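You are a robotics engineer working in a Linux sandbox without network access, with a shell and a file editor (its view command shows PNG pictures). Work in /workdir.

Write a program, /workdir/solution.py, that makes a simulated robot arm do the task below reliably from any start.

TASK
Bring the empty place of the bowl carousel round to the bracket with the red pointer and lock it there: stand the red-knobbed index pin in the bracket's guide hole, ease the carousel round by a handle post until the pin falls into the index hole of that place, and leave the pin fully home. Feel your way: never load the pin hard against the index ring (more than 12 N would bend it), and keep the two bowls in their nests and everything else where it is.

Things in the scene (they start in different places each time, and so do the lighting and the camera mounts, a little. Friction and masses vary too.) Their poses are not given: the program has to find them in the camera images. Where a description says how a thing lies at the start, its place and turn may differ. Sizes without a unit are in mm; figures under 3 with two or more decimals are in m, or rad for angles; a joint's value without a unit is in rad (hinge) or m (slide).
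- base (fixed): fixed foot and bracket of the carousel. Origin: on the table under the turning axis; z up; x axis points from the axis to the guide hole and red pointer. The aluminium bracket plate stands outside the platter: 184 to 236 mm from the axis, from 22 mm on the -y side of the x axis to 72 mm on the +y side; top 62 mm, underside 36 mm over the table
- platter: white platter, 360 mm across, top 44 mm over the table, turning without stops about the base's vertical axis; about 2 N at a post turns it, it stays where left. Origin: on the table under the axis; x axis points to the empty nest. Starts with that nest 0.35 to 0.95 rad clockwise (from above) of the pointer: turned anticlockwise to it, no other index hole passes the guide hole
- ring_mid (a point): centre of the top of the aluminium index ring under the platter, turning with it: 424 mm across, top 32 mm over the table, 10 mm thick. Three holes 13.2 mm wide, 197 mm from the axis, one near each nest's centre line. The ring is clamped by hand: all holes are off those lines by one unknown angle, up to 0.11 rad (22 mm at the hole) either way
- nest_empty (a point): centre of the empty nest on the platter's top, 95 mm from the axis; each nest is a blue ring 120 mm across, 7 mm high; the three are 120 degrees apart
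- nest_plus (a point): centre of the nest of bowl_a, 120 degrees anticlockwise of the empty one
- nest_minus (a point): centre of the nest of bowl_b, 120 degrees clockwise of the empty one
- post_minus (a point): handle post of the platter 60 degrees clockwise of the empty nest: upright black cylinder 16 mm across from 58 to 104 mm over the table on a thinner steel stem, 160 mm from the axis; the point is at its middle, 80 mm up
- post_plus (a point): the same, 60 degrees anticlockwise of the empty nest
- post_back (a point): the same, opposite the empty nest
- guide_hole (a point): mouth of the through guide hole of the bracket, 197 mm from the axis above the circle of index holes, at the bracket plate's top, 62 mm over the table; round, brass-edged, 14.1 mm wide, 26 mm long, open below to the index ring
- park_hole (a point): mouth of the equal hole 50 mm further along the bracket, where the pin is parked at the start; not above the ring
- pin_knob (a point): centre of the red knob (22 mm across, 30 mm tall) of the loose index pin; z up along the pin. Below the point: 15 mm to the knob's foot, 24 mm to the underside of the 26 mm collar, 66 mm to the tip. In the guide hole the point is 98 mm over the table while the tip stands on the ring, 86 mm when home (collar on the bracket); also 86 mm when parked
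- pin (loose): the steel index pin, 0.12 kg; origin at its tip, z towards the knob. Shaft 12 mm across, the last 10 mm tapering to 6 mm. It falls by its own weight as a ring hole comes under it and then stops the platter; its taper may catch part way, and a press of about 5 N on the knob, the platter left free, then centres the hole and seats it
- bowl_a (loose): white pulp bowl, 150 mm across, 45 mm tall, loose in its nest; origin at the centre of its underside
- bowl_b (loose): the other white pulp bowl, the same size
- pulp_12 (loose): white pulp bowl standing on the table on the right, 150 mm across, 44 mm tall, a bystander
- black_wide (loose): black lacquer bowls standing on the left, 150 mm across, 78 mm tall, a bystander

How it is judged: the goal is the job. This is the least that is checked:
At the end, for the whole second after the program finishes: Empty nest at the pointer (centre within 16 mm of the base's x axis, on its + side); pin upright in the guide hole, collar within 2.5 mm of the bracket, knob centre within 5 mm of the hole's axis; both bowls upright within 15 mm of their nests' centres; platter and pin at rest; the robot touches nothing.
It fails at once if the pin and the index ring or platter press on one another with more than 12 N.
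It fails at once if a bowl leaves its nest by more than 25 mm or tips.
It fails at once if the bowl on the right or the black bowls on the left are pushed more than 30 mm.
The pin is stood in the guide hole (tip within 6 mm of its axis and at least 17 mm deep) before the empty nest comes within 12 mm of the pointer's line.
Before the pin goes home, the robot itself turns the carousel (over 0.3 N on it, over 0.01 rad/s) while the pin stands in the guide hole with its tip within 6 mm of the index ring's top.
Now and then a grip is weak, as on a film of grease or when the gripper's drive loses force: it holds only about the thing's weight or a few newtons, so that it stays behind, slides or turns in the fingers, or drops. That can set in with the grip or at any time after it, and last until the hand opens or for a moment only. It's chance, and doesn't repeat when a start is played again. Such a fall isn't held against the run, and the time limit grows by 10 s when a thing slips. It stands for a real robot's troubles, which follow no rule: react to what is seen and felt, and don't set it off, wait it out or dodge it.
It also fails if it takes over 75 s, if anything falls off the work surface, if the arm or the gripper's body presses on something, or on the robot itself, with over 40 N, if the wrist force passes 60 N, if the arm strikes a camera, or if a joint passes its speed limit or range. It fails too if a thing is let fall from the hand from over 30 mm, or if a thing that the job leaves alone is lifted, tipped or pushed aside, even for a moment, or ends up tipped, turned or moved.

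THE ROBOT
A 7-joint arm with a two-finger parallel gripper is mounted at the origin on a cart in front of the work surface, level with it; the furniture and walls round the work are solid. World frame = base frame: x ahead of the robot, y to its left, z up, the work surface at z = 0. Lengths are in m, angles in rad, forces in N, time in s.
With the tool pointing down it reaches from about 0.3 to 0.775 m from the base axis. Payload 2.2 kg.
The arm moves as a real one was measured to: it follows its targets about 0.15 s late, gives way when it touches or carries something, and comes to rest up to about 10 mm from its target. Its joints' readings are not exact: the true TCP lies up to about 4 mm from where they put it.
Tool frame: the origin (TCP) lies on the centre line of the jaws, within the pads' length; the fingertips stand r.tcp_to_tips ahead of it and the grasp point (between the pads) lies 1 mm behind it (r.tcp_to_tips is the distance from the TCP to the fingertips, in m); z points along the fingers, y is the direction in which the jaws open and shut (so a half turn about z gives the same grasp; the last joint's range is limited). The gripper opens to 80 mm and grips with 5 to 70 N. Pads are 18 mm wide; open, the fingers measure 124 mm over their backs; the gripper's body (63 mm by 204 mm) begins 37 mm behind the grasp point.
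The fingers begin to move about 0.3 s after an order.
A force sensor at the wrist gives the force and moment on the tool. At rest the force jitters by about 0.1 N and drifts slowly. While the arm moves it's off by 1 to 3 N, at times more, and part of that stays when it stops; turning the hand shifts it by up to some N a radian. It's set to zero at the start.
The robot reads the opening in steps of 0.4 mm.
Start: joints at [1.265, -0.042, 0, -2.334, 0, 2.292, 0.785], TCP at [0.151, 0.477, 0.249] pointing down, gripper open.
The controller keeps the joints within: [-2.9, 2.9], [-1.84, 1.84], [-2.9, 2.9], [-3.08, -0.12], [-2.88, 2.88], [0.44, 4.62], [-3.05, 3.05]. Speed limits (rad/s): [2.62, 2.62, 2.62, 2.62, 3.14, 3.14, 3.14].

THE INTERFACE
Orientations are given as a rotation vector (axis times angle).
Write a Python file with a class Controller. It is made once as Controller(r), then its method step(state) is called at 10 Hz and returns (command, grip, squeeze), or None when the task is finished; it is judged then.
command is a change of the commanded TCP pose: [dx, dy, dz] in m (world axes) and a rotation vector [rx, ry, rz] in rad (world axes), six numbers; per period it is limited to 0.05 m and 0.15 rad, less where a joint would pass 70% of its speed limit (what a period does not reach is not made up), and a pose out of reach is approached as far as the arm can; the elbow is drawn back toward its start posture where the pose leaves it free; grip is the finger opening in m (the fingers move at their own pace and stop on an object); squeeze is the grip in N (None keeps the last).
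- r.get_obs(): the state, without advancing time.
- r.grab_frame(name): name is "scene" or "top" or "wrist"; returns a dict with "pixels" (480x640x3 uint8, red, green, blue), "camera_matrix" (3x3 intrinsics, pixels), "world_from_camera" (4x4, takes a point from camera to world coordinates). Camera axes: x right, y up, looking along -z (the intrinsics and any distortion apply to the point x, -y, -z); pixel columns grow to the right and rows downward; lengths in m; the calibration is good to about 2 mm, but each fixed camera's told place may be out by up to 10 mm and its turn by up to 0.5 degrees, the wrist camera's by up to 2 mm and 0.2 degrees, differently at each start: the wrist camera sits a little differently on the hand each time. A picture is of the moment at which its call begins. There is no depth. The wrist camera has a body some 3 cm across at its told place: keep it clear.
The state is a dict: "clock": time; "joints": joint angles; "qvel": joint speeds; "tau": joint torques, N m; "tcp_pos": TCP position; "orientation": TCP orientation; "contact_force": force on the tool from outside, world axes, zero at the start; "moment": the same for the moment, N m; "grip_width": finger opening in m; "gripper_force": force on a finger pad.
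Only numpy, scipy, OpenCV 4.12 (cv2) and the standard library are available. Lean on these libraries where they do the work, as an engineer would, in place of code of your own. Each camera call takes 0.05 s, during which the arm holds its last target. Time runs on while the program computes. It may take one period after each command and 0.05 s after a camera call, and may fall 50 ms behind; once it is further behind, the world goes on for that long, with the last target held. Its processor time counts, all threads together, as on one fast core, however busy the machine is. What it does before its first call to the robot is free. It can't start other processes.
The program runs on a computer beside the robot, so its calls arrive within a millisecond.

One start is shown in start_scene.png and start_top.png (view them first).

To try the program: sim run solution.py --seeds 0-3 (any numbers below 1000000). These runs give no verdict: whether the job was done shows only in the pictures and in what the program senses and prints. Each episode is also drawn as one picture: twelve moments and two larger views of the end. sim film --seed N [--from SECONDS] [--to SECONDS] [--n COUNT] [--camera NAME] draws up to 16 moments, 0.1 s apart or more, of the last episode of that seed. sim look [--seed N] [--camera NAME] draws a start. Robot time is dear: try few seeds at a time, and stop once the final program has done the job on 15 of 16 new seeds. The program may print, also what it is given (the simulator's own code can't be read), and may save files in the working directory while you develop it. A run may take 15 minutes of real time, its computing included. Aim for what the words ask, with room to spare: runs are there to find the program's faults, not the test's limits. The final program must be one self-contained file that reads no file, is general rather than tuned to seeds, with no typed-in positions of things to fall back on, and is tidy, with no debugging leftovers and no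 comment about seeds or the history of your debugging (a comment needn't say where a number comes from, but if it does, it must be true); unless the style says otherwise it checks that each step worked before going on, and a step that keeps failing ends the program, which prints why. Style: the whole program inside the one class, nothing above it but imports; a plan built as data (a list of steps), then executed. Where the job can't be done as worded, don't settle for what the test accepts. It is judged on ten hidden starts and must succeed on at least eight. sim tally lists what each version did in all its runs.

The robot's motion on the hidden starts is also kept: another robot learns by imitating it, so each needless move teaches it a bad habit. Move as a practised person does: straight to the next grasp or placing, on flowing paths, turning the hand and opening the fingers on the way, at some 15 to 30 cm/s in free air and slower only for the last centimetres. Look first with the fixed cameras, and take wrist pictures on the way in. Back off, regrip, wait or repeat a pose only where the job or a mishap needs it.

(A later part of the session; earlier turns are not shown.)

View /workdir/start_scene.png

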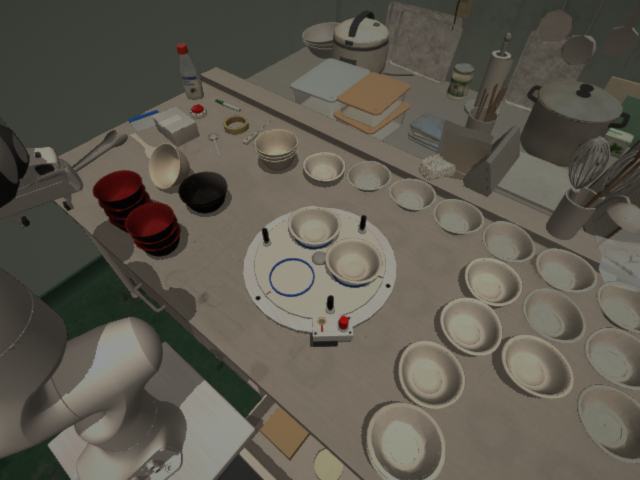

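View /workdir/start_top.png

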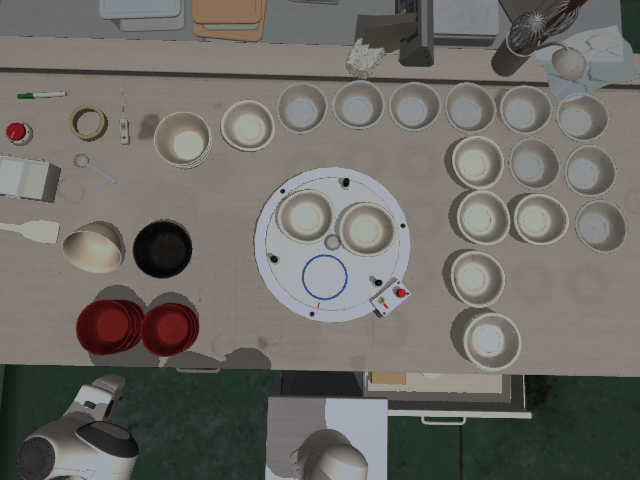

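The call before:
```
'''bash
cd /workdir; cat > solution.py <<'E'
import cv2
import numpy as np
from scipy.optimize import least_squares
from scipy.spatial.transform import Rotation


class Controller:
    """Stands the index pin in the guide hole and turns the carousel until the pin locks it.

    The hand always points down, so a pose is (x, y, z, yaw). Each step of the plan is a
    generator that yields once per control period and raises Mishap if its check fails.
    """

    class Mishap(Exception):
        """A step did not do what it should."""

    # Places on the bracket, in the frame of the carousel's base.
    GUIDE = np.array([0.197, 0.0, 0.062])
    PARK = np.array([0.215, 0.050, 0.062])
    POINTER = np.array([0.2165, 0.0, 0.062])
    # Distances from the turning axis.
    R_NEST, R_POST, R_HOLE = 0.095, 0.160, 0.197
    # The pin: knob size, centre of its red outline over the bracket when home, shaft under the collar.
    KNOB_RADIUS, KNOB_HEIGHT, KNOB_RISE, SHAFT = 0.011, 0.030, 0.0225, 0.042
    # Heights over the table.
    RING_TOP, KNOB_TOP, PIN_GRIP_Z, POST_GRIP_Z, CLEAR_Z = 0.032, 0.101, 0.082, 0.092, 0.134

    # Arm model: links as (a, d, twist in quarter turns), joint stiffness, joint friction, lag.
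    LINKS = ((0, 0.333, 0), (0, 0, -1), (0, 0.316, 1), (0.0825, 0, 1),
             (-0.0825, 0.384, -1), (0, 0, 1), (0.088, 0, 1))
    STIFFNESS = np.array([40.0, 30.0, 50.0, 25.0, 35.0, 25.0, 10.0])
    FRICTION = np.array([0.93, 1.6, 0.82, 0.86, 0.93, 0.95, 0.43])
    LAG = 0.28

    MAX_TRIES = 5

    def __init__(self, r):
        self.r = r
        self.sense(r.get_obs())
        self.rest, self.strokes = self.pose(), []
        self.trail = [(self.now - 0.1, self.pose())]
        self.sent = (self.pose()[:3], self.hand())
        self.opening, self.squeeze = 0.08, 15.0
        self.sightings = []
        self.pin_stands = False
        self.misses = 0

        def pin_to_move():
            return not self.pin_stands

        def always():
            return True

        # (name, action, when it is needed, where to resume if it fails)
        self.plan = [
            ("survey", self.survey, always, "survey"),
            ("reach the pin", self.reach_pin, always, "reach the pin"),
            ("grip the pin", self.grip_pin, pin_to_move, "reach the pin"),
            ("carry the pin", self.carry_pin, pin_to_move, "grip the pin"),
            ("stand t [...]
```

View /workdir/dev/a.png

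```text
seed 0: ran (19.85 s)
  peaks (forces smoothed over 0.04 s; joint_speed as a share of its limit): {'wrist_N': 6.56, 'joint_speed': 0.47}
  printed:
    log 1
    DBG survey [ 0.5707 -0.0548  0.    ] -2.5283565433333655 -0.5163908524667651 -0.013666762133305052 [ True  True  True  True  True  True]
    DBG look 2.90 3 [ 0.4067 -0.1682  0.0645] -2.5261198945929455 0.6367035934984038
    DBG look 3.05 3 [ 0.4066 -0.1685  0.0643] -2.5263118116830174 0.5811663422207725
    DBG look 3.20 3 [ 0.4065 -0.1687  0.0642] -2.5267246005366863 0.5986454622258179
    DBG sees [321.2676 322.0864] 4619.824687252738 [array([453.0689, 312.0714])]
    DBG sees [452.6104 311.5622] 4312.299979636366 [array([453.0689, 312.0714])]
    DBG look 4.65 2 [ 0.4062 -0.169   0.0639] -2.5234963218608697 0.82807791494605
    DBG grip [ 0.0001 -0.0016  0.0629] 0.007069446651474992 [ 0.5668 -0.0548  0.0019] -2.5234963218608697
    DBG watch 5.30 (np.float64(-0.0015433224505053637), np.float64(0.00697843379922905)) -9.101285224594191e-05 -0.008400440847757498 [ 0.0158 -0.0496]
    DBG watch 5.45 (np.float64(-0.0015542113271948977), np.float64(0.00705623341240548)) -1.3213239069512217e-05 0.008067265924149428 [ 0.0151 -0.0493]
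    DBG watch 5.60 (np.float64(-0.0015449553723028593), np.float64(0.007067257002886018)) -2.189648588973858e-06 0.009299878421853966 [ 0.0113 -0.0471]
    DBG watch 5.75 (np.float64(-0.0015550471524062234), np.float64(0.007066144036543098)) -3.302614931893766e-06 0.0050502250822055395 [ 0.0095 -0.0396]
    DBG watch 5.90 (np.float64(-0.0015583442681611215), np.float64(0.007077300513121304)) 7.853861646311966e-06 0.0020672171512383514 [ 0.0071 -0.0217]
    DBG watch 6.05 (np.float64(-0.001557906666288392), np.float64(0.007083228782352569)) 1.3782130877576515e-05 0.003726353956413714 [ 0.0026 -0.0041]
    DBG watch 6.20 (np.float64(-0.0015389379014201423), np.float64(0.007051505057186977)) -1.7941594288015117e-05 0.00739400182174782 [-0.0016  0.0017]
    DBG watch 6.35 (np.float64(-0.001554392495766839), np.float64(0.007060390842850858)) -9.055808624133799e-06 0.00845247774986875 [-0.0026  0.0025]
    DBG watch 6.50 (np.float64(-0.0015377520435964319), np.float64(0.007066027120412377)) -3.4195310626150555e-06 0.005721723238013773 [-0.0014  0.0015]
    DBG watch 6.65 (np.float64(-0.0015426382770843614), np.float64(0.007072517541702905)) 3.07089022791307e-06 -0.0002858480389960616 [-0.0007  0.0013]
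    DBG watch 6.80 (np.float64(-0.0015463025550369464), np.float64(0.007063168365336409)) -6.2782861385835e-06 -0.007895420068417869 [-0.0011  0.0016]
    DBG watch 6.95 (np.float64(-0.0015552874044794697), np.float64(0.007144168362522088)) 7.472171104709602e-05 -0.01627045957880649 [-0.0009  0.0015]
    DBG watch 7.10 (np.float64(-0.00156132275696921), np.float64(0.007139485083965655)) 7.003843249066277e-05 -0.024396272100185204 [-0.0009  0.0014]
    DBG watch 7.25 (np.float64(-0.00154074372102757), np.float64(0.0071618498760739335)) 9.240322459894146e-05 -0.029829197468245958 [-0.0007  0.0009]
    DBG stand -0.029829197468245958 9.240322459894146e-05 False
    DBG sees [368.4948 341.9359] 6626.224805908452 [array([368.5215, 343.1928])]
    DBG turn 10.10 ref -77.9 real -80.4 f -0.48
    DBG turn 10.20 ref -73.1 real -80.4 f 1.83
    DBG turn 10.30 ref -65.9 real -78.8 f 1.83
    DBG turn 10.40 ref -56.3 real -74.1 f 3.04
    DBG turn 10.50 ref -45.0 real -66.3 f 1.75
    DBG turn 10.60 ref -35.7 real -56.1 f 1.28
    DBG turn 10.70 ref -27.7 real -45.3 f 0.46
    DBG turn 10.80 ref -21.3 real -35.9 f 3.49
    DBG turn 10.90 ref -16.2 real -28.0 f 1.35
    DBG turn 11.00 ref -12.4 real -21.8 f 2.00
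    DBG turn 11.10 ref -9.9 real -17.0 f 2.41
    DBG turn 11.20 ref -8.4 real -13.5 f 3.14
    DBG turn 11.30 ref -7.1 real -11.1 f 3.05
    DBG turn 11.40 ref -5.8 real -9.4 f 2.94
    DBG turn 11.50 ref -4.6 real -8.1 f 2.92
    DBG turn 11.60 ref -3.3 real -7.3 f 3.09
    DBG turn 11.70 ref -2.0 real -6.3 f 3.07
    DBG turn 11.80 ref -0.7 real -4.9 f 2.88
    DBG turn 11.90 ref 0.6 real -3.3 f 2.41
    DBG turn 12.00 ref 1.8 real -1.9 f 2.62
    DBG turn 12.10 ref 3.1 real -0.8 f 2.84
    DBG turn 12.20 ref 4.4 real 0.4 f 2.20
    DBG turn 12.30 ref 5.7 real 1.7 f 3.29
    DBG turn 12.40 ref 7.0 real 2.3 f 5.52
    DBG press 15.30 z 15.9 f 0.00
    DBG press 15.40 z 13.8 f 0.78
    DBG press 15.50 z 13.9 f 1.16
    DBG press 15.60 z 13.8 f 1.17
    DBG press 15.70 z 12.9 f 1.01
    DBG press 15.80 z 11.7 f 0.72
    DBG press 15.90 z 10.7 f 0.73
    DBG press 16.00 z 9.7 f 1.13
    DBG press 16.10 z 8.7 f 1.07
    DBG press 16.20 z 7.7 f 0.56
    DBG press 16.30 z 6.6 f 0.65
    DBG press 16.40 z 5.6 f 0.98
    DBG press 16.50 z 4.6 f 0.77
    DBG press 16.60 z 3.6 f 1.06
    DBG press 16.70 z 2.7 f 0.75
    DBG press 16.80 z 1.7 f 1.05
    DBG press 16.90 z 0.7 f 0.93
    DBG press 17.00 z -0.4 f 0.97
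    DBG press 17.10 z -0.6 f 3.97
    DBG press 17.20 z -0.6 f 3.84
    DBG press 17.30 z -0.6 f 3.71
    DBG press 17.40 z -0.6 f 4.94
    DBG press 17.50 z -0.6 f 5.14
    DBG press 17.60 z -0.7 f 4.99
    18.4 s: the carousel is locked and the pin is home
seed 0 drawn, picture: /workdir/pics/film_13_0.png
1 run
reach   2.55 [ 398.1  -24.8  226.6] e [   1.4    8.3    2.4   -5.1    9.3    4.8] c [   6.9    0.5   -2.8] F [   1.1   -0.7    0.3] 46.1 0.0
reach   2.65 [ 403.9  -53.1  216.7] e [   1.1    8.4    1.1   -2.5    5.5    4.8] c [   6.6   -0.1   -3.3] F [   2.3   -1.0    0.8] 46.1 0.0
reach   2.75 [ 408.1  -80.2  203.8] e [   1.7    7.0    1.0   -8.8    2.1    6.3] c [   6.6   -1.1   -3.4] F [   2.8    0.8   -1.7] 46.1 0.0
reach   2.90 [ 412.7 -122.6  182.2] e [   3.0    6.2    1.5  -12.5    3.2    8.0] c [   6.4   -2.3   -3.4] F [   2.4   -2.2    0.6] 46.1 0.0
reach   3.05 [ 416.5 -159.5  164.5] e [   3.5    0.4   -0.5   -6.3    2.9    0.2] c [   6.8   -3.1   -4.1] F [   1.3   -1.4    1.5] 46.1 0.0
reach   3.20 [ 419.6 -192.5  150.2] e [   2.6   -1.5   -1.6   -0.8    3.4   -2.8] c [   6.4   -4.1   -4.6] F [   1.4   -2.1   -0.2] 46.1 0.0
grip t  3.30 [ 419.9 -210.1  142.3] e [   2.2    1.6    0.2    3.8   -0.0   -0.5] c [   4.9   -4.9   -3.7] F [   1.8   -3.5   -0.7] 46.1 0.0
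grip t  3.40 [ 420.2 -218.9  136.6] e [   1.3    3.0    2.5    7.0   -4.9    0.5] c [   2.6   -2.3   -3.5] F [   1.2   -2.8    0.1] 46.1 0.0
grip t  3.50 [ 420.7 -221.3  133.4] e [   0.2    1.9    3.7   11.1   -9.3   -0.7] c [   2.3   -1.3   -3.8] F [   2.1   -1.5   -0.6] 46.1 0.0
grip t  3.60 [ 421.4 -219.8  132.1] e [  -0.6   -0.0    3.7   10.3   -8.9   -2.9] c [   2.4   -2.0   -3.7] F [   1.4   -1.0   -0.3] 46.1 0.0
grip t  3.70 [ 421.2 -217.8  129.8] e [  -0.5   -2.1    3.0    5.0   -4.3   -1.9] c [   4.1   -3.7   -3.7] F [   1.9   -1.4    0.8] 46.1 0.0
grip t  3.80 [ 419.6 -216.9  123.7] e [   1.1   -3.0    1.7   -2.5    1.4   -0.6] c [   5.7   -4.7   -4.0] F [   1.9   -1.5    1.0] 46.1 0.0
grip t  3.90 [ 418.3 -217.7  113.6] e [   2.3   -2.3    0.4   -4.2    2.5    0.3] c [   6.1   -4.4   -4.5] F [   2.0   -2.1   -0.6] 46.1 0.0
grip t  4.00 [ 417.6 -218.2  100.9] e [   3.0   -1.8    0.7   -1.0   -0.6    0.0] c [   5.1   -5.4   -4.1] F [   0.3   -0.7   -0.5] 46.1 0.0
grip t  4.10 [ 418.5 -218.4   89.4] e [   2.2   -1.6    2.1    3.7   -4.9   -0.8] c [   0.6    0.1    4.4] F [   1.9   -1.8   -0.7] 46.1 0.0
grip t  4.20 [ 419.5 -219.4   82.2] e [   1.2   -0.5    3.7    9.9  -10.3   -3.4] c [  -2.0    1.7    5.0] F [   2.4   -2.0   -0.4] 46.1 0.0
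grip t  4.30 [ 420.2 -219.4   81.4] e [   0.4   -0.6    2.9    8.9  -10.5   -3.4] c [  -1.9    1.0    4.5] F [   2.1   -1.5    0.1] 46.1 0.0
grip t  4.40 [ 421.2 -219.4   83.0] e [  -0.5   -0.6    1.2    6.2   -5.3   -1.7] c [  -2.1    0.9    3.9] F [   1.2   -1.1    0.2] 39.7 0.0
grip t  4.50 [ 421.1 -219.3   84.1] e [  -0.4   -0.7    0.1    2.3   -1.4    0.8] c [  -1.4    0.4    3.5] F [   2.0   -1.3    0.0] 30.2 0.0
carry   4.65 [ 420.4 -220.5   84.8] e [   0.3    0.5   -0.6    0.9    2.3    3.4] c [  -1.1    0.9    3.0] F [   3.0   -2.4   -1.1] 21.5 14.9
carry   4.75 [ 420.5 -220.3   84.6] e [   0.1    0.3   -0.4    1.1    2.2    3.1] c [  -4.5    3.5    4.3] F [   2.7   -3.6    1.2] 21.5 14.9
carry   4.85 [ 420.6 -220.2   84.6] e [   0.1    0.3   -0.4    1.6    1.4    2.7] c [  -6.1    1.7    4.7] F [   2.8   -3.9    0.3] 21.5 14.9
carry   4.95 [ 420.7 -220.2   84.9] e [  -0.0    0.2    0.0    2.3    0.7    2.2] c [  -5.3    3.4    4.8] F [   3.0   -2.9   -2.2] 21.5 14.9
carry   5.05 [ 420.6 -220.6   87.6] e [   0.1    0.4    1.3    4.0   -2.6    1.4] c [  -5.8    2.4    5.2] F [   2.1   -2.1   -2.7] 21.5 14.9
carry   5.15 [ 421.4 -220.1   96.4] e [  -0.6   -0.4    2.3    4.8   -5.8   -0.0] c [  -5.4    3.2    5.1] F [  -0.3   -1.9   -3.8] 21.5 14.9
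carry   5.30 [ 422.6 -220.2  118.3] e [  -1.8   -1.0    0.7   -0.2   -3.3    0.9] c [  -6.1    2.8    4.5] F [   2.4   -1.9   -1.9] 21.5 14.9
carry   5.45 [ 421.3 -220.3  134.8] e [  -0.5   -1.3   -2.6   -8.5    3.9    3.0] c [  -2.4   -0.0    2.1] F [   1.5   -1.7    0.1] 21.5 14.9
carry   5.60 [ 417.9 -218.1  136.1] e [   2.6   -2.6   -1.3   -8.0   -1.3    2.7] c [  -1.1    0.3    2.5] F [   1.2   -2.1   -0.7] 21.5 14.9
carry   5.75 [ 416.4 -210.2  131.8] e [   1.8   -2.3    3.0   -0.6   -6.3    1.3] c [  -1.2    0.6    3.8] F [   2.0   -3.6   -0.8] 21.5 14.9
carry   5.90 [ 414.3 -192.2  128.9] e [  -1.3   -1.4    5.9    1.2  -10.2   -0.8] c [  -2.6   -0.2    4.8] F [   2.2   -3.4   -0.6] 21.5 14.9
stand   6.05 [ 409.7 -174.6  130.5] e [  -1.5   -1.7    4.3   -0.2   -8.3   -1.2] c [  -4.5    0.3    5.0] F [   1.9   -0.5   -1.1] 21.5 14.9
stand   6.20 [ 405.1 -168.9  134.2] e [   1.5   -1.7    0.6   -1.9   -2.6    0.4] c [   5.4   -4.0   -4.2] F [   1.1   -1.3   -0.8] 21.5 14.9
stand   6.35 [ 404.0 -168.2  135.2] e [   2.5   -2.3   -0.6   -2.8   -0.7    0.5] c [   6.6   -3.2   -4.6] F [   1.5   -1.2   -0.9] 21.5 14.9
stand   6.50 [ 405.2 -169.0  132.5] e [   1.4   -1.5    0.7    0.1   -0.1    0.1] c [   5.9   -2.8   -4.3] F [   1.1   -1.4   -1.2] 21.5 14.9
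stand   6.65 [ 405.9 -169.2  126.5] e [   0.6   -1.3    2.2   -0.2   -2.2   -0.5] c [   4.6   -2.2   -3.9] F [   2.4   -1.6   -1.2] 21.5 14.9
stand   6.80 [ 405.7 -169.0  118.9] e [   0.9   -1.5    2.2   -1.5   -3.5   -0.7] c [   5.1   -2.5   -3.9] F [   1.4   -1.6   -1.1] 21.5 14.9
stand   6.95 [ 405.8 -169.1  110.6] e [   0.8   -1.5    1.5   -1.4   -2.0   -0.7] c [   5.5   -2.7   -4.2] F [   1.8   -1.4   -0.5] 21.9 6.0
stand   7.10 [ 405.6 -169.2  102.5] e [   0.9   -1.3    1.9   -0.3   -1.0   -0.7] c [   4.8   -4.0   -4.0] F [   2.4   -1.2   -0.7] 21.9 6.0
stand   7.25 [ 405.9 -169.5   97.1] e [   0.6   -1.0    2.5    1.2   -1.5   -1.0] c [  -2.9    0.9    5.3] F [   1.9   -1.0   -2.0] 21.9 6.0
stand   7.35 [ 406.7 -170.0   96.3] e [  -0.1   -0.5    2.0    2.5   -0.5   -1.1] c [  -3.8    1.3    5.2] F [   2.6   -1.0   -0.3] 21.9 6.0
stand   7.45 [ 406.4 -169.9   96.3] e [   0.1   -0.7    1.6    1.7   -1.9   -0.8] c [  -2.9    0.8    4.7] F [   1.6   -1.0   -1.1] 21.9 6.0
stand   7.55 [ 406.1 -169.4   96.5] e [   0.5   -1.1    1.3    0.2   -4.1   -0.0] c [  -1.1   -0.5    3.2] F [   2.2   -1.4   -1.2] 21.9 6.0
reach   7.65 [ 406.4 -169.2   97.0] e [   0.1   -1.3    0.8   -0.0   -2.8   -0.1] c [  -2.6    0.4    4.4] F [   1.6   -1.4    0.0] 28.0 0.0
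reach   7.75 [ 406.6 -169.2   97.2] e [  -0.0   -1.3    0.6   -0.6   -2.0    0.2] c [  -5.6    1.8    4.9] F [   1.6   -1.2   -0.2] 37.0 0.0
reach   7.85 [ 406.5 -169.3   97.3] e [  -0.0   -1.2    0.6   -1.2   -1.6    1.1] c [  -6.5   -0.2    5.0] F [   1.7   -1.3   -0.4] 39.7 0.0
reach   7.95 [ 406.8 -169.4   98.9] e [  -0.3   -1.2    0.2   -1.4   -0.9    1.7] c [  -6.6   -0.2    4.9] F [   1.6   -1.0   -0.7] 40.1 0.0
reach   8.05 [ 406.8 -169.8  105.6] e [  -0.3   -0.7    0.5   -0.9   -2.1    1.7] c [  -2.5   -0.4    4.7] F [   1.4   -0.6   -1.9] 40.1 0.0
reach   8.15 [ 407.3 -170.8  118.6] e [  -0.7    0.3    0.9   -0.7   -0.2    0.9] c [   1.5   -1.0   -2.9] F [   0.3   -2.2   -0.4] 40.1 0.0
reach   8.30 [ 410.2 -170.3  137.2] e [  -2.3   -0.7   -3.1   -4.2    6.3   -8.1] c [   1.3   -0.6   -3.9] F [   2.1   -1.5    1.7] 40.1 0.0
reach   8.40 [ 413.5 -170.5  139.4] e [  -0.9   -2.0   -3.6   -4.8    6.0    3.7] c [   1.8   -1.0   -4.0] F [   0.9   -1.4    1.0] 40.1 0.0
reach   8.50 [ 421.3 -172.9  139.3] e [   2.0   -3.0   -3.5   -2.2    7.4   23.0] c [   2.7   -1.2   -4.0] F [   0.1   -0.4   -0.2] 40.1 0.0
reach   8.60 [ 437.1 -178.5  140.3] e [  -0.2   -1.7   -4.5    2.2   10.8   27.8] c [   2.2   -0.7   -4.2] F [   1.4   -1.6   -0.7] 40.1 0.0
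reach   8.70 [ 456.1 -185.2  140.7] e [  -1.6   -0.7   -4.8    4.6   11.6   52.9] c [   1.8   -0.3   -4.3] F [   1.2   -2.4    1.0] 40.1 0.0
grip t  8.80 [ 473.9 -190.8  139.2] e [  -1.9   -0.6   -3.3    3.6    8.9   71.3] c [   0.7   -2.6   -3.7] F [   2.6   -0.2   -0.5] 40.1 0.0
grip t  8.90 [ 487.7 -194.7  136.3] e [  -1.3   -1.3   -0.4   -0.5    4.6   60.6] c [   5.1   -4.5   -4.1] F [   1.5   -1.4   -0.4] 40.1 0.0
grip t  9.00 [ 496.6 -197.8  133.7] e [  -0.8   -1.3    2.1   -3.6    1.6   36.7] c [   2.2   -3.0   -3.5] F [   0.8   -1.2    0.9] 40.1 0.0
grip t  9.10 [ 500.9 -200.1  131.6] e [  -0.7   -0.4    3.5   -2.1    2.2   16.9] c [   2.4   -1.5   -3.1] F [   0.4   -0.4    0.4] 40.1 0.0
grip t  9.20 [ 500.6 -200.1  127.4] e [   0.6   -0.7    3.7   -2.6    0.1    3.6] c [   4.6   -2.1   -3.0] F [   0.5   -0.9    0.3] 40.1 0.0
grip t  9.30 [ 499.5 -199.1  119.2] e [   1.8   -1.7    2.5   -3.3   -1.2   -2.1] c [   6.4   -3.6   -3.4] F [  -0.1   -0.4    0.1] 40.1 0.0
grip t  9.40 [ 499.0 -198.3  107.6] e [   2.3   -2.5    1.8   -3.5   -2.3   -3.0] c [   6.2   -4.5   -3.6] F [  -0.7   -0.1    1.2] 40.1 0.0
grip t  9.50 [ 499.0 -198.6   96.7] e [   2.2   -2.2    2.7   -2.5   -2.8   -2.8] c [  -0.1   -1.4    2.1] F [  -0.7    0.2   -0.6] 40.1 0.0
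grip t  9.60 [ 500.5 -199.3   91.0] e [   0.7   -1.5    3.6   -1.8   -2.6   -0.6] c [  -3.6    0.1    5.2] F [   1.1   -0.4   -0.0] 40.1 0.0
grip t  9.70 [ 501.9 -199.9   91.2] e [  -0.6   -0.9    2.7   -1.2   -1.4   -0.1] c [  -4.6    0.5    4.7] F [   0.5   -0.1    0.1] 40.1 0.0
grip t  9.80 [ 502.3 -200.0   92.6] e [  -1.1   -0.8    1.2   -1.2   -0.9   -0.1] c [  -3.8    0.1    3.6] F [   0.0    0.2   -0.2] 33.6 0.0
grip t  9.90 [ 502.4 -200.0   94.0] e [  -1.2   -0.8   -0.1   -0.6    0.6   -0.0] c [  -1.9   -0.7    0.9] F [   0.0    0.2    0.1] 24.2 0.0
turn t 10.00 [ 501.9 -199.9   94.2] e [  -0.6   -0.9   -0.3   -0.6    0.9    0.1] c [   1.4   -2.2   -3.1] F [  -3.3    2.9    8.2] 15.9 12.0
turn t 10.10 [ 501.7 -199.8   94.2] e [  -0.4   -1.0   -0.3   -0.7    0.8    0.1] c [   1.4   -2.2   -3.1] F [   0.6    0.2    2.5] 15.9 12.0
turn t 10.20 [ 501.8 -199.8   94.3] e [  -0.1   -1.2   -0.4   -1.2   -0.3   -2.0] c [   1.5   -2.3   -3.1] F [  -1.7    0.7    1.0] 15.9 12.0
turn t 10.30 [ 503.2 -200.4   94.3] e [   1.3   -1.8   -0.4   -3.0   -3.4   -0.4] c [   1.9   -2.5   -3.1] F [  -2.1   -0.2    0.5] 15.9 12.0
turn t 10.40 [ 507.5 -202.2   94.4] e [   1.9   -2.0   -0.5   -2.9   -3.7    1.4] c [   2.1   -2.5   -3.1] F [  -2.9    0.9   -0.4] 15.9 12.0
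turn t 10.50 [ 514.8 -205.0   94.4] e [   1.9   -1.8   -0.5   -2.0   -2.9    2.9] c [   2.1   -2.4   -3.1] F [  -2.0   -0.5   -0.0] 15.9 12.0
turn t 10.60 [ 524.4 -208.0   94.5] e [   1.8   -1.5   -0.6   -1.2   -2.3    4.8] c [   2.1   -2.4   -3.0] F [  -1.6   -1.0   -0.6] 15.9 12.0
turn t 10.70 [ 534.8 -210.6   94.5] e [   2.0   -1.4   -0.6   -1.0   -1.8   10.3] c [   2.2   -2.3   -3.0] F [  -0.8   -1.5    1.3] 15.9 12.0
turn t 10.80 [ 544.1 -212.2   94.5] e [   1.6   -1.2   -0.6   -1.4   -2.3    9.0] c [   2.1   -2.2   -3.0] F [  -3.8   -2.1    1.0] 15.9 12.0
turn t 10.90 [ 551.8 -213.2   94.6] e [   1.5   -1.1   -0.7   -1.7   -2.8    7.1] c [   2.1   -2.2   -2.9] F [  -1.5   -1.5    0.5] 15.9 12.0
turn t 11.00 [ 558.0 -213.7   94.6] e [   1.5   -1.0   -0.7   -2.0   -3.1    5.7] c [   2.3   -1.8   -2.9] F [  -2.1   -1.0    0.4] 15.9 12.0
turn t 11.10 [ 562.8 -213.9   94.6] e [   1.5   -0.9   -0.7   -2.2   -3.4    5.1] c [   2.3   -1.7   -2.9] F [  -2.5   -1.7    0.9] 15.9 12.0
turn t 11.20 [ 566.2 -213.9   94.6] e [   1.6   -0.9   -0.7   -1.8   -3.8    4.4] c [   3.0   -1.6   -3.1] F [  -3.1   -0.1    0.9] 15.9 12.0
turn t 11.30 [ 568.6 -213.9   94.6] e [   1.5   -0.9   -0.7   -1.2   -4.3    4.0] c [   3.3   -1.4   -3.1] F [  -3.0   -1.0    1.7] 15.9 12.0
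turn t 11.40 [ 570.3 -213.9   94.6] e [   1.3   -0.9   -0.7   -1.1   -2.8    3.0] c [   2.5   -1.2   -2.9] F [  -2.9   -0.6    1.7] 15.9 12.0
turn t 11.50 [ 571.5 -213.9   94.6] e [   1.3   -0.8   -0.7   -1.1   -1.4    2.5] c [   2.4   -1.3   -2.9] F [  -2.9   -0.4    0.7] 15.9 12.0
turn t 11.60 [ 572.4 -213.9   94.6] e [   1.7   -0.8   -0.7   -2.0   -3.0    2.9] c [   2.6   -1.4   -2.9] F [  -3.1   -0.4    1.3] 15.9 12.0
turn t 11.70 [ 573.4 -213.8   94.7] e [   2.0   -0.8   -0.8   -2.9   -4.8    3.9] c [   3.7   -1.9   -3.2] F [  -3.0   -0.7    1.3] 15.9 12.0
turn t 11.80 [ 574.8 -213.8   94.7] e [   1.9   -0.8   -0.8   -3.4   -4.5    4.2] c [   3.6   -2.0   -3.2] F [  -2.9    0.0    1.6] 15.9 12.0
turn t 11.90 [ 576.3 -213.7   94.7] e [   1.6   -0.7   -0.8   -3.3   -2.7    3.7] c [   2.6   -1.8   -2.9] F [  -2.4   -0.2    1.5] 15.9 12.0
turn t 12.00 [ 577.8 -213.6   94.7] e [   1.5   -0.7   -0.8   -3.0   -1.1    2.9] c [   2.3   -1.8   -2.9] F [  -2.6   -0.1    1.4] 15.9 12.0
turn t 12.10 [ 578.8 -213.5   94.7] e [   1.7   -0.7   -0.8   -2.6   -1.9    2.5] c [   2.5   -1.5   -2.9] F [  -2.8   -0.2    1.2] 15.9 12.0
turn t 12.20 [ 580.0 -213.4   94.7] e [   1.7   -0.7   -0.8   -2.8   -3.4    2.7] c [   3.0   -1.6   -3.0] F [  -2.1   -0.8    2.2] 15.9 12.0
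turn t 12.30 [ 581.3 -213.3   94.7] e [   1.7   -0.7   -0.8   -3.3   -4.6    2.2] c [   3.8   -1.9   -3.3] F [  -3.3    0.3    1.3] 15.9 12.0
turn t 12.40 [ 581.9 -213.3   94.7] e [   2.5   -0.6   -0.8   -3.6   -5.7    2.8] c [  -1.0    1.6    2.3] F [  -5.6    0.3    2.6] 15.9 12.0
turn t 12.50 [ 581.9 -213.2   94.7] e [   3.7   -0.5   -0.8   -3.6   -5.8    6.2] c [   7.6   -2.5   -4.2] F [  -5.3    0.0    2.5] 15.9 12.0
turn t 12.60 [ 581.8 -213.2   94.6] e [   3.9   -0.5   -0.7   -3.3   -4.9   13.6] c [   6.7   -2.4   -3.9] F [  -3.9   -0.2    4.6] 15.9 12.0
turn t 12.70 [ 581.8 -213.2   94.6] e [   0.1   -0.9   -0.7   -3.2   -4.4   -8.7] c [   1.7    0.3   -1.1] F [  -5.1    0.3    5.3] 15.9 12.0
seat t 12.80 [ 581.8 -213.1   94.1] e [   0.2   -1.0   -0.2   -3.4   -4.8   -8.9] c [   0.4    0.7    0.7] F [  -1.2    0.5    0.0] 21.9 0.0
seat t 12.90 [ 582.0 -213.1   93.7] e [  -0.0   -1.0    0.2   -2.8   -2.9   -4.7] c [  -6.2    2.7    4.0] F [  -0.7    0.2   -0.0] 31.4 0.0
seat t 13.00 [ 581.8 -213.0   93.3] e [   0.1   -1.2    0.7   -2.3   -1.2    1.1] c [  -6.1    2.9    4.1] F [  -1.1   -0.1   -0.4] 35.5 0.0
seat t 13.10 [ 581.9 -213.0   94.5] e [   0.0   -1.1    0.6   -2.0   -0.9    1.2] c [  -6.1    3.1    4.1] F [  -0.8    0.6   -1.4] 35.9 0.0
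seat t 13.20 [ 582.2 -213.4  102.3] e [  -0.3   -0.7   -0.3   -1.2   -0.8    1.0] c [  -6.3    2.9    3.8] F [  -1.2    0.3   -0.8] 35.9 0.0
seat t 13.30 [ 583.0 -213.9  119.2] e [  -1.1   -0.2   -2.0   -0.5    1.5    1.4] c [  -2.0    1.9    1.8] F [   0.6   -0.1   -1.7] 35.9 0.0
seat t 13.40 [ 582.8 -214.1  140.0] e [  -1.3    0.1   -4.8    0.1    2.9    3.9] c [  -2.1    2.0    0.8] F [   0.3   -0.2    0.8] 35.9 0.0
seat t 13.60 [ 568.3 -209.1  153.5] e [   1.1   -1.8   -1.8   -1.8    1.2    6.6] c [  -0.5    1.4    1.6] F [  -1.5    0.7   -0.9] 35.9 0.0
seat t 13.75 [ 551.0 -204.8  147.2] e [ -10.4    1.3    4.7   -6.6  -10.3  -22.5] c [  -4.7    2.5    3.7] F [   1.7    0.3    1.2] 35.9 0.0
seat t 13.90 [ 512.3 -197.0  141.9] e [  -9.4    3.2   10.0  -10.4  -23.2  -18.9] c [  -4.2    3.2    5.4] F [  -0.1   -2.0    0.1] 35.9 0.0
seat t 14.05 [ 465.2 -185.6  146.0] e [  -4.4    2.6    5.9   -8.0  -23.9  -17.1] c [  -2.6    3.0    4.3] F [  -1.0    1.0    0.3] 35.9 0.0
seat t 14.20 [ 427.6 -174.2  152.0] e [   0.3   -0.4   -0.1   -3.6  -13.5  -14.5] c [  -1.6    1.0    2.6] F [  -0.9    0.9    0.8] 35.9 0.0
seat t 14.35 [ 407.4 -167.8  153.8] e [   3.2   -2.4   -1.9   -0.3   -2.0   -7.7] c [   7.0   -3.2   -4.7] F [  -0.9    0.6    0.2] 35.9 0.0
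seat t 14.50 [ 403.2 -167.6  153.1] e [   3.1   -1.4   -1.3    1.6    3.2   -0.0] c [   3.3   -1.5   -3.3] F [  -0.3    0.5    0.2] 35.9 0.0
seat t 14.60 [ 404.9 -168.4  152.3] e [   1.4   -0.6   -0.4    1.5    2.8    1.9] c [   3.0   -1.4   -3.1] F [  -0.0    0.5    0.3] 35.9 0.0
seat t 14.70 [ 406.5 -169.1  150.8] e [  -0.3    0.1    1.1    0.8    0.7    1.9] c [   3.3   -1.4   -4.2] F [   0.3    0.0   -0.1] 35.9 0.0
seat t 14.80 [ 407.0 -169.4  149.6] e [  -0.8    0.4    2.3   -0.1   -1.4    1.9] c [   2.3   -0.7   -3.9] F [   0.1   -0.1    0.2] 35.9 0.0
seat t 14.90 [ 406.6 -169.2  148.7] e [  -0.4    0.2    2.7   -0.7   -2.9    1.9] c [   2.4   -0.7   -3.8] F [  -0.3   -0.2    0.2] 35.9 0.0
seat t 15.00 [ 405.6 -168.8  146.2] e [   0.6   -0.2    2.2   -0.3   -2.3    1.8] c [   2.9   -0.9   -3.9] F [  -0.3   -0.3    0.2] 29.9 0.0
seat t 15.10 [ 404.0 -168.2  140.3] e [   2.2   -0.8    1.5    0.1   -1.6    0.9] c [   6.6   -2.6   -3.9] F [  -0.4    1.1    1.1] 20.4 0.0
seat t 15.20 [ 403.4 -167.9  132.9] e [   2.8   -1.1    1.2    0.2   -1.9    0.5] c [   3.3   -1.2   -2.2] F [  -0.0   -0.2   -0.3] 10.2 0.0
seat t 15.30 [ 403.9 -168.2  126.8] e [   2.3   -0.8    1.9   -0.1   -3.1    0.5] c [   6.6   -2.4   -3.9] F [  -0.4    0.1   -0.8] 1.9 0.0
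seat t 15.40 [ 405.4 -168.8  124.7] e [   0.8   -0.2    2.3   -1.2   -6.0    0.5] c [   3.8   -1.2   -3.8] F [   0.1   -0.1   -0.0] 0.4 0.0
seat t 15.50 [ 406.7 -169.4  124.8] e [  -0.5    0.4    1.9   -0.5   -4.3    0.5] c [   1.6   -0.3   -2.7] F [   0.4   -0.4    0.4] 0.4 0.0
seat t 15.60 [ 407.0 -169.5  124.7] e [  -0.8    0.5    1.0    0.3   -2.4    0.5] c [   2.3   -0.6   -4.2] F [   0.3   -0.5    0.4] 0.4 0.0
seat t 15.70 [ 406.1 -169.1  123.8] e [   0.2    0.1    0.9    0.5   -1.8    0.7] c [   3.9   -1.3   -4.2] F [   0.0    0.1    0.2] 0.4 0.0
seat t 15.80 [ 404.9 -168.7  122.6] e [   1.3   -0.3    1.1    0.6   -1.6    0.7] c [   5.6   -2.0   -4.2] F [  -0.2    0.5   -0.1] 0.4 0.0
seat t 15.90 [ 404.9 -168.7  121.6] e [   1.3   -0.3    1.1    0.8   -1.3    0.7] c [   5.8   -2.0   -4.2] F [   0.2    0.1   -0.1] 0.4 0.0
seat t 16.00 [ 405.0 -168.7  120.5] e [   1.2   -0.3    1.1    0.9   -1.0    0.7] c [   5.7   -2.0   -4.2] F [  -0.0    0.2    0.3] 0.4 0.0
seat t 16.10 [ 405.3 -168.9  119.6] e [   0.9   -0.1    1.1    0.9   -1.1    0.7] c [   5.2   -1.8   -4.2] F [   0.5    0.2    0.3] 0.4 0.0
seat t 16.20 [ 405.5 -168.9  118.6] e [   0.7   -0.1    1.1    0.7   -1.3    0.8] c [   4.8   -1.6   -4.2] F [   0.0   -0.2   -0.2] 0.4 0.0
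seat t 16.30 [ 405.5 -168.9  117.5] e [   0.8   -0.1    1.2    0.6   -1.5    1.0] c [   4.8   -1.7   -4.2] F [   0.2   -0.3   -0.1] 0.4 0.0
seat t 16.40 [ 405.4 -168.9  116.5] e [   0.8   -0.1    1.2    0.6   -1.6    1.0] c [   4.8   -1.7   -4.2] F [  -0.6   -0.2    0.2] 0.4 0.0
seat t 16.50 [ 405.4 -168.9  115.5] e [   0.8   -0.1    1.2    0.7   -1.6    1.0] c [   4.9   -1.7   -4.2] F [   0.1    0.2   -0.0] 0.4 0.0
seat t 16.60 [ 405.4 -168.9  114.5] e [   0.8   -0.1    1.2    0.7   -1.5    1.0] c [   4.9   -1.7   -4.2] F [  -0.1   -0.1    0.3] 0.4 0.0
seat t 16.70 [ 405.4 -168.9  113.6] e [   0.8   -0.1    1.1    0.8   -1.5    1.0] c [   4.9   -1.7   -4.2] F [  -0.2    0.3   -0.0] 0.4 0.0
seat t 16.80 [ 405.4 -168.9  112.6] e [   0.9   -0.1    1.1    0.8   -1.5    1.1] c [   5.0   -1.7   -4.2] F [   0.2    0.2    0.2] 0.4 0.0
seat t 16.90 [ 405.4 -168.9  111.5] e [   0.9   -0.1    1.1    0.7   -1.5    1.3] c [   5.0   -1.7   -4.2] F [   0.5    0.3    0.1] 0.4 0.0
seat t 17.00 [ 405.3 -168.9  110.5] e [   0.9   -0.1    1.2    0.7   -1.4    1.4] c [   5.0   -1.7   -4.2] F [  -0.0   -0.1    0.2] 0.4 0.0
seat t 17.10 [ 405.6 -169.0  110.3] e [   0.6    0.0    0.4    1.2   -0.3    1.4] c [   1.4   -0.2   -1.0] F [  -1.1    0.9    3.2] 0.4 1.5
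seat t 17.20 [ 405.6 -169.0  110.3] e [   0.6    0.0   -0.6    1.2   -0.3    1.3] c [   3.7   -1.2   -4.0] F [  -1.2    0.5    3.0] 0.4 1.4
seat t 17.30 [ 405.6 -169.0  110.3] e [   0.6    0.0   -1.4    1.2   -0.3    1.4] c [   4.8   -1.6   -4.9] F [  -1.4    0.4    2.9] 0.4 1.4
seat t 17.40 [ 405.6 -169.0  110.2] e [   0.7    0.0   -1.5    1.2   -0.4    1.3] c [   4.3   -1.4   -4.8] F [  -1.7    0.6    4.1] 0.4 1.9
seat t 17.50 [ 405.6 -169.0  110.2] e [   0.7    0.0   -1.7    1.2   -0.3    1.4] c [   4.3   -1.5   -4.9] F [  -1.7    0.7    4.3] 0.4 2.1
seat t 17.60 [ 405.6 -169.0  110.2] e [   0.7    0.0   -1.8    1.2   -0.4    1.4] c [   2.8   -0.9   -3.4] F [  -1.5    0.5    4.2] 0.4 2.1
seat t 17.70 [ 405.6 -169.0  110.2] e [   0.7    0.0   -1.8    1.2   -0.4    1.4] c [  -3.7    1.6    4.0] F [  -1.4    0.8    4.3] 0.4 2.1
seat t 17.80 [ 405.6 -169.0  110.2] e [   0.7    0.0   -1.7    1.2   -0.4    1.4] c [  -5.2    1.6    4.1] F [  -1.5    1.1    4.3] 0.4 2.1
seat t 17.90 [ 405.3 -168.9  110.8] e [   0.9   -0.1   -0.9    0.7   -1.5    1.4] c [  -5.1    1.5    4.3] F [  -0.0    0.6   -0.8] 0.4 0.0
seat t 18.00 [ 405.4 -168.9  116.3] e [   0.8   -0.1    0.9   -0.3   -3.3    1.4] c [  -3.9    1.5    4.8] F [  -0.9    1.0   -1.7] 0.4 0.0
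seat t 18.10 [ 406.8 -169.4  129.5] e [  -0.6    0.4    1.7    0.1   -1.2    1.4] c [  -5.1    2.1    5.0] F [  -0.9   -0.4   -0.4] 0.4 0.0
seat t 18.20 [ 407.3 -169.5  144.3] e [  -1.1    0.5   -0.7    0.9    1.9    1.4] c [  -1.6    0.4    0.2] F [  -0.7   -1.2   -0.2] 0.4 0.0
seat t 18.30 [ 406.5 -169.1  152.8] e [  -0.3    0.1   -4.6    0.7    2.2    1.4] c [   3.8   -1.9   -5.8] F [   0.8   -0.1    1.6] 0.4 0.0
```

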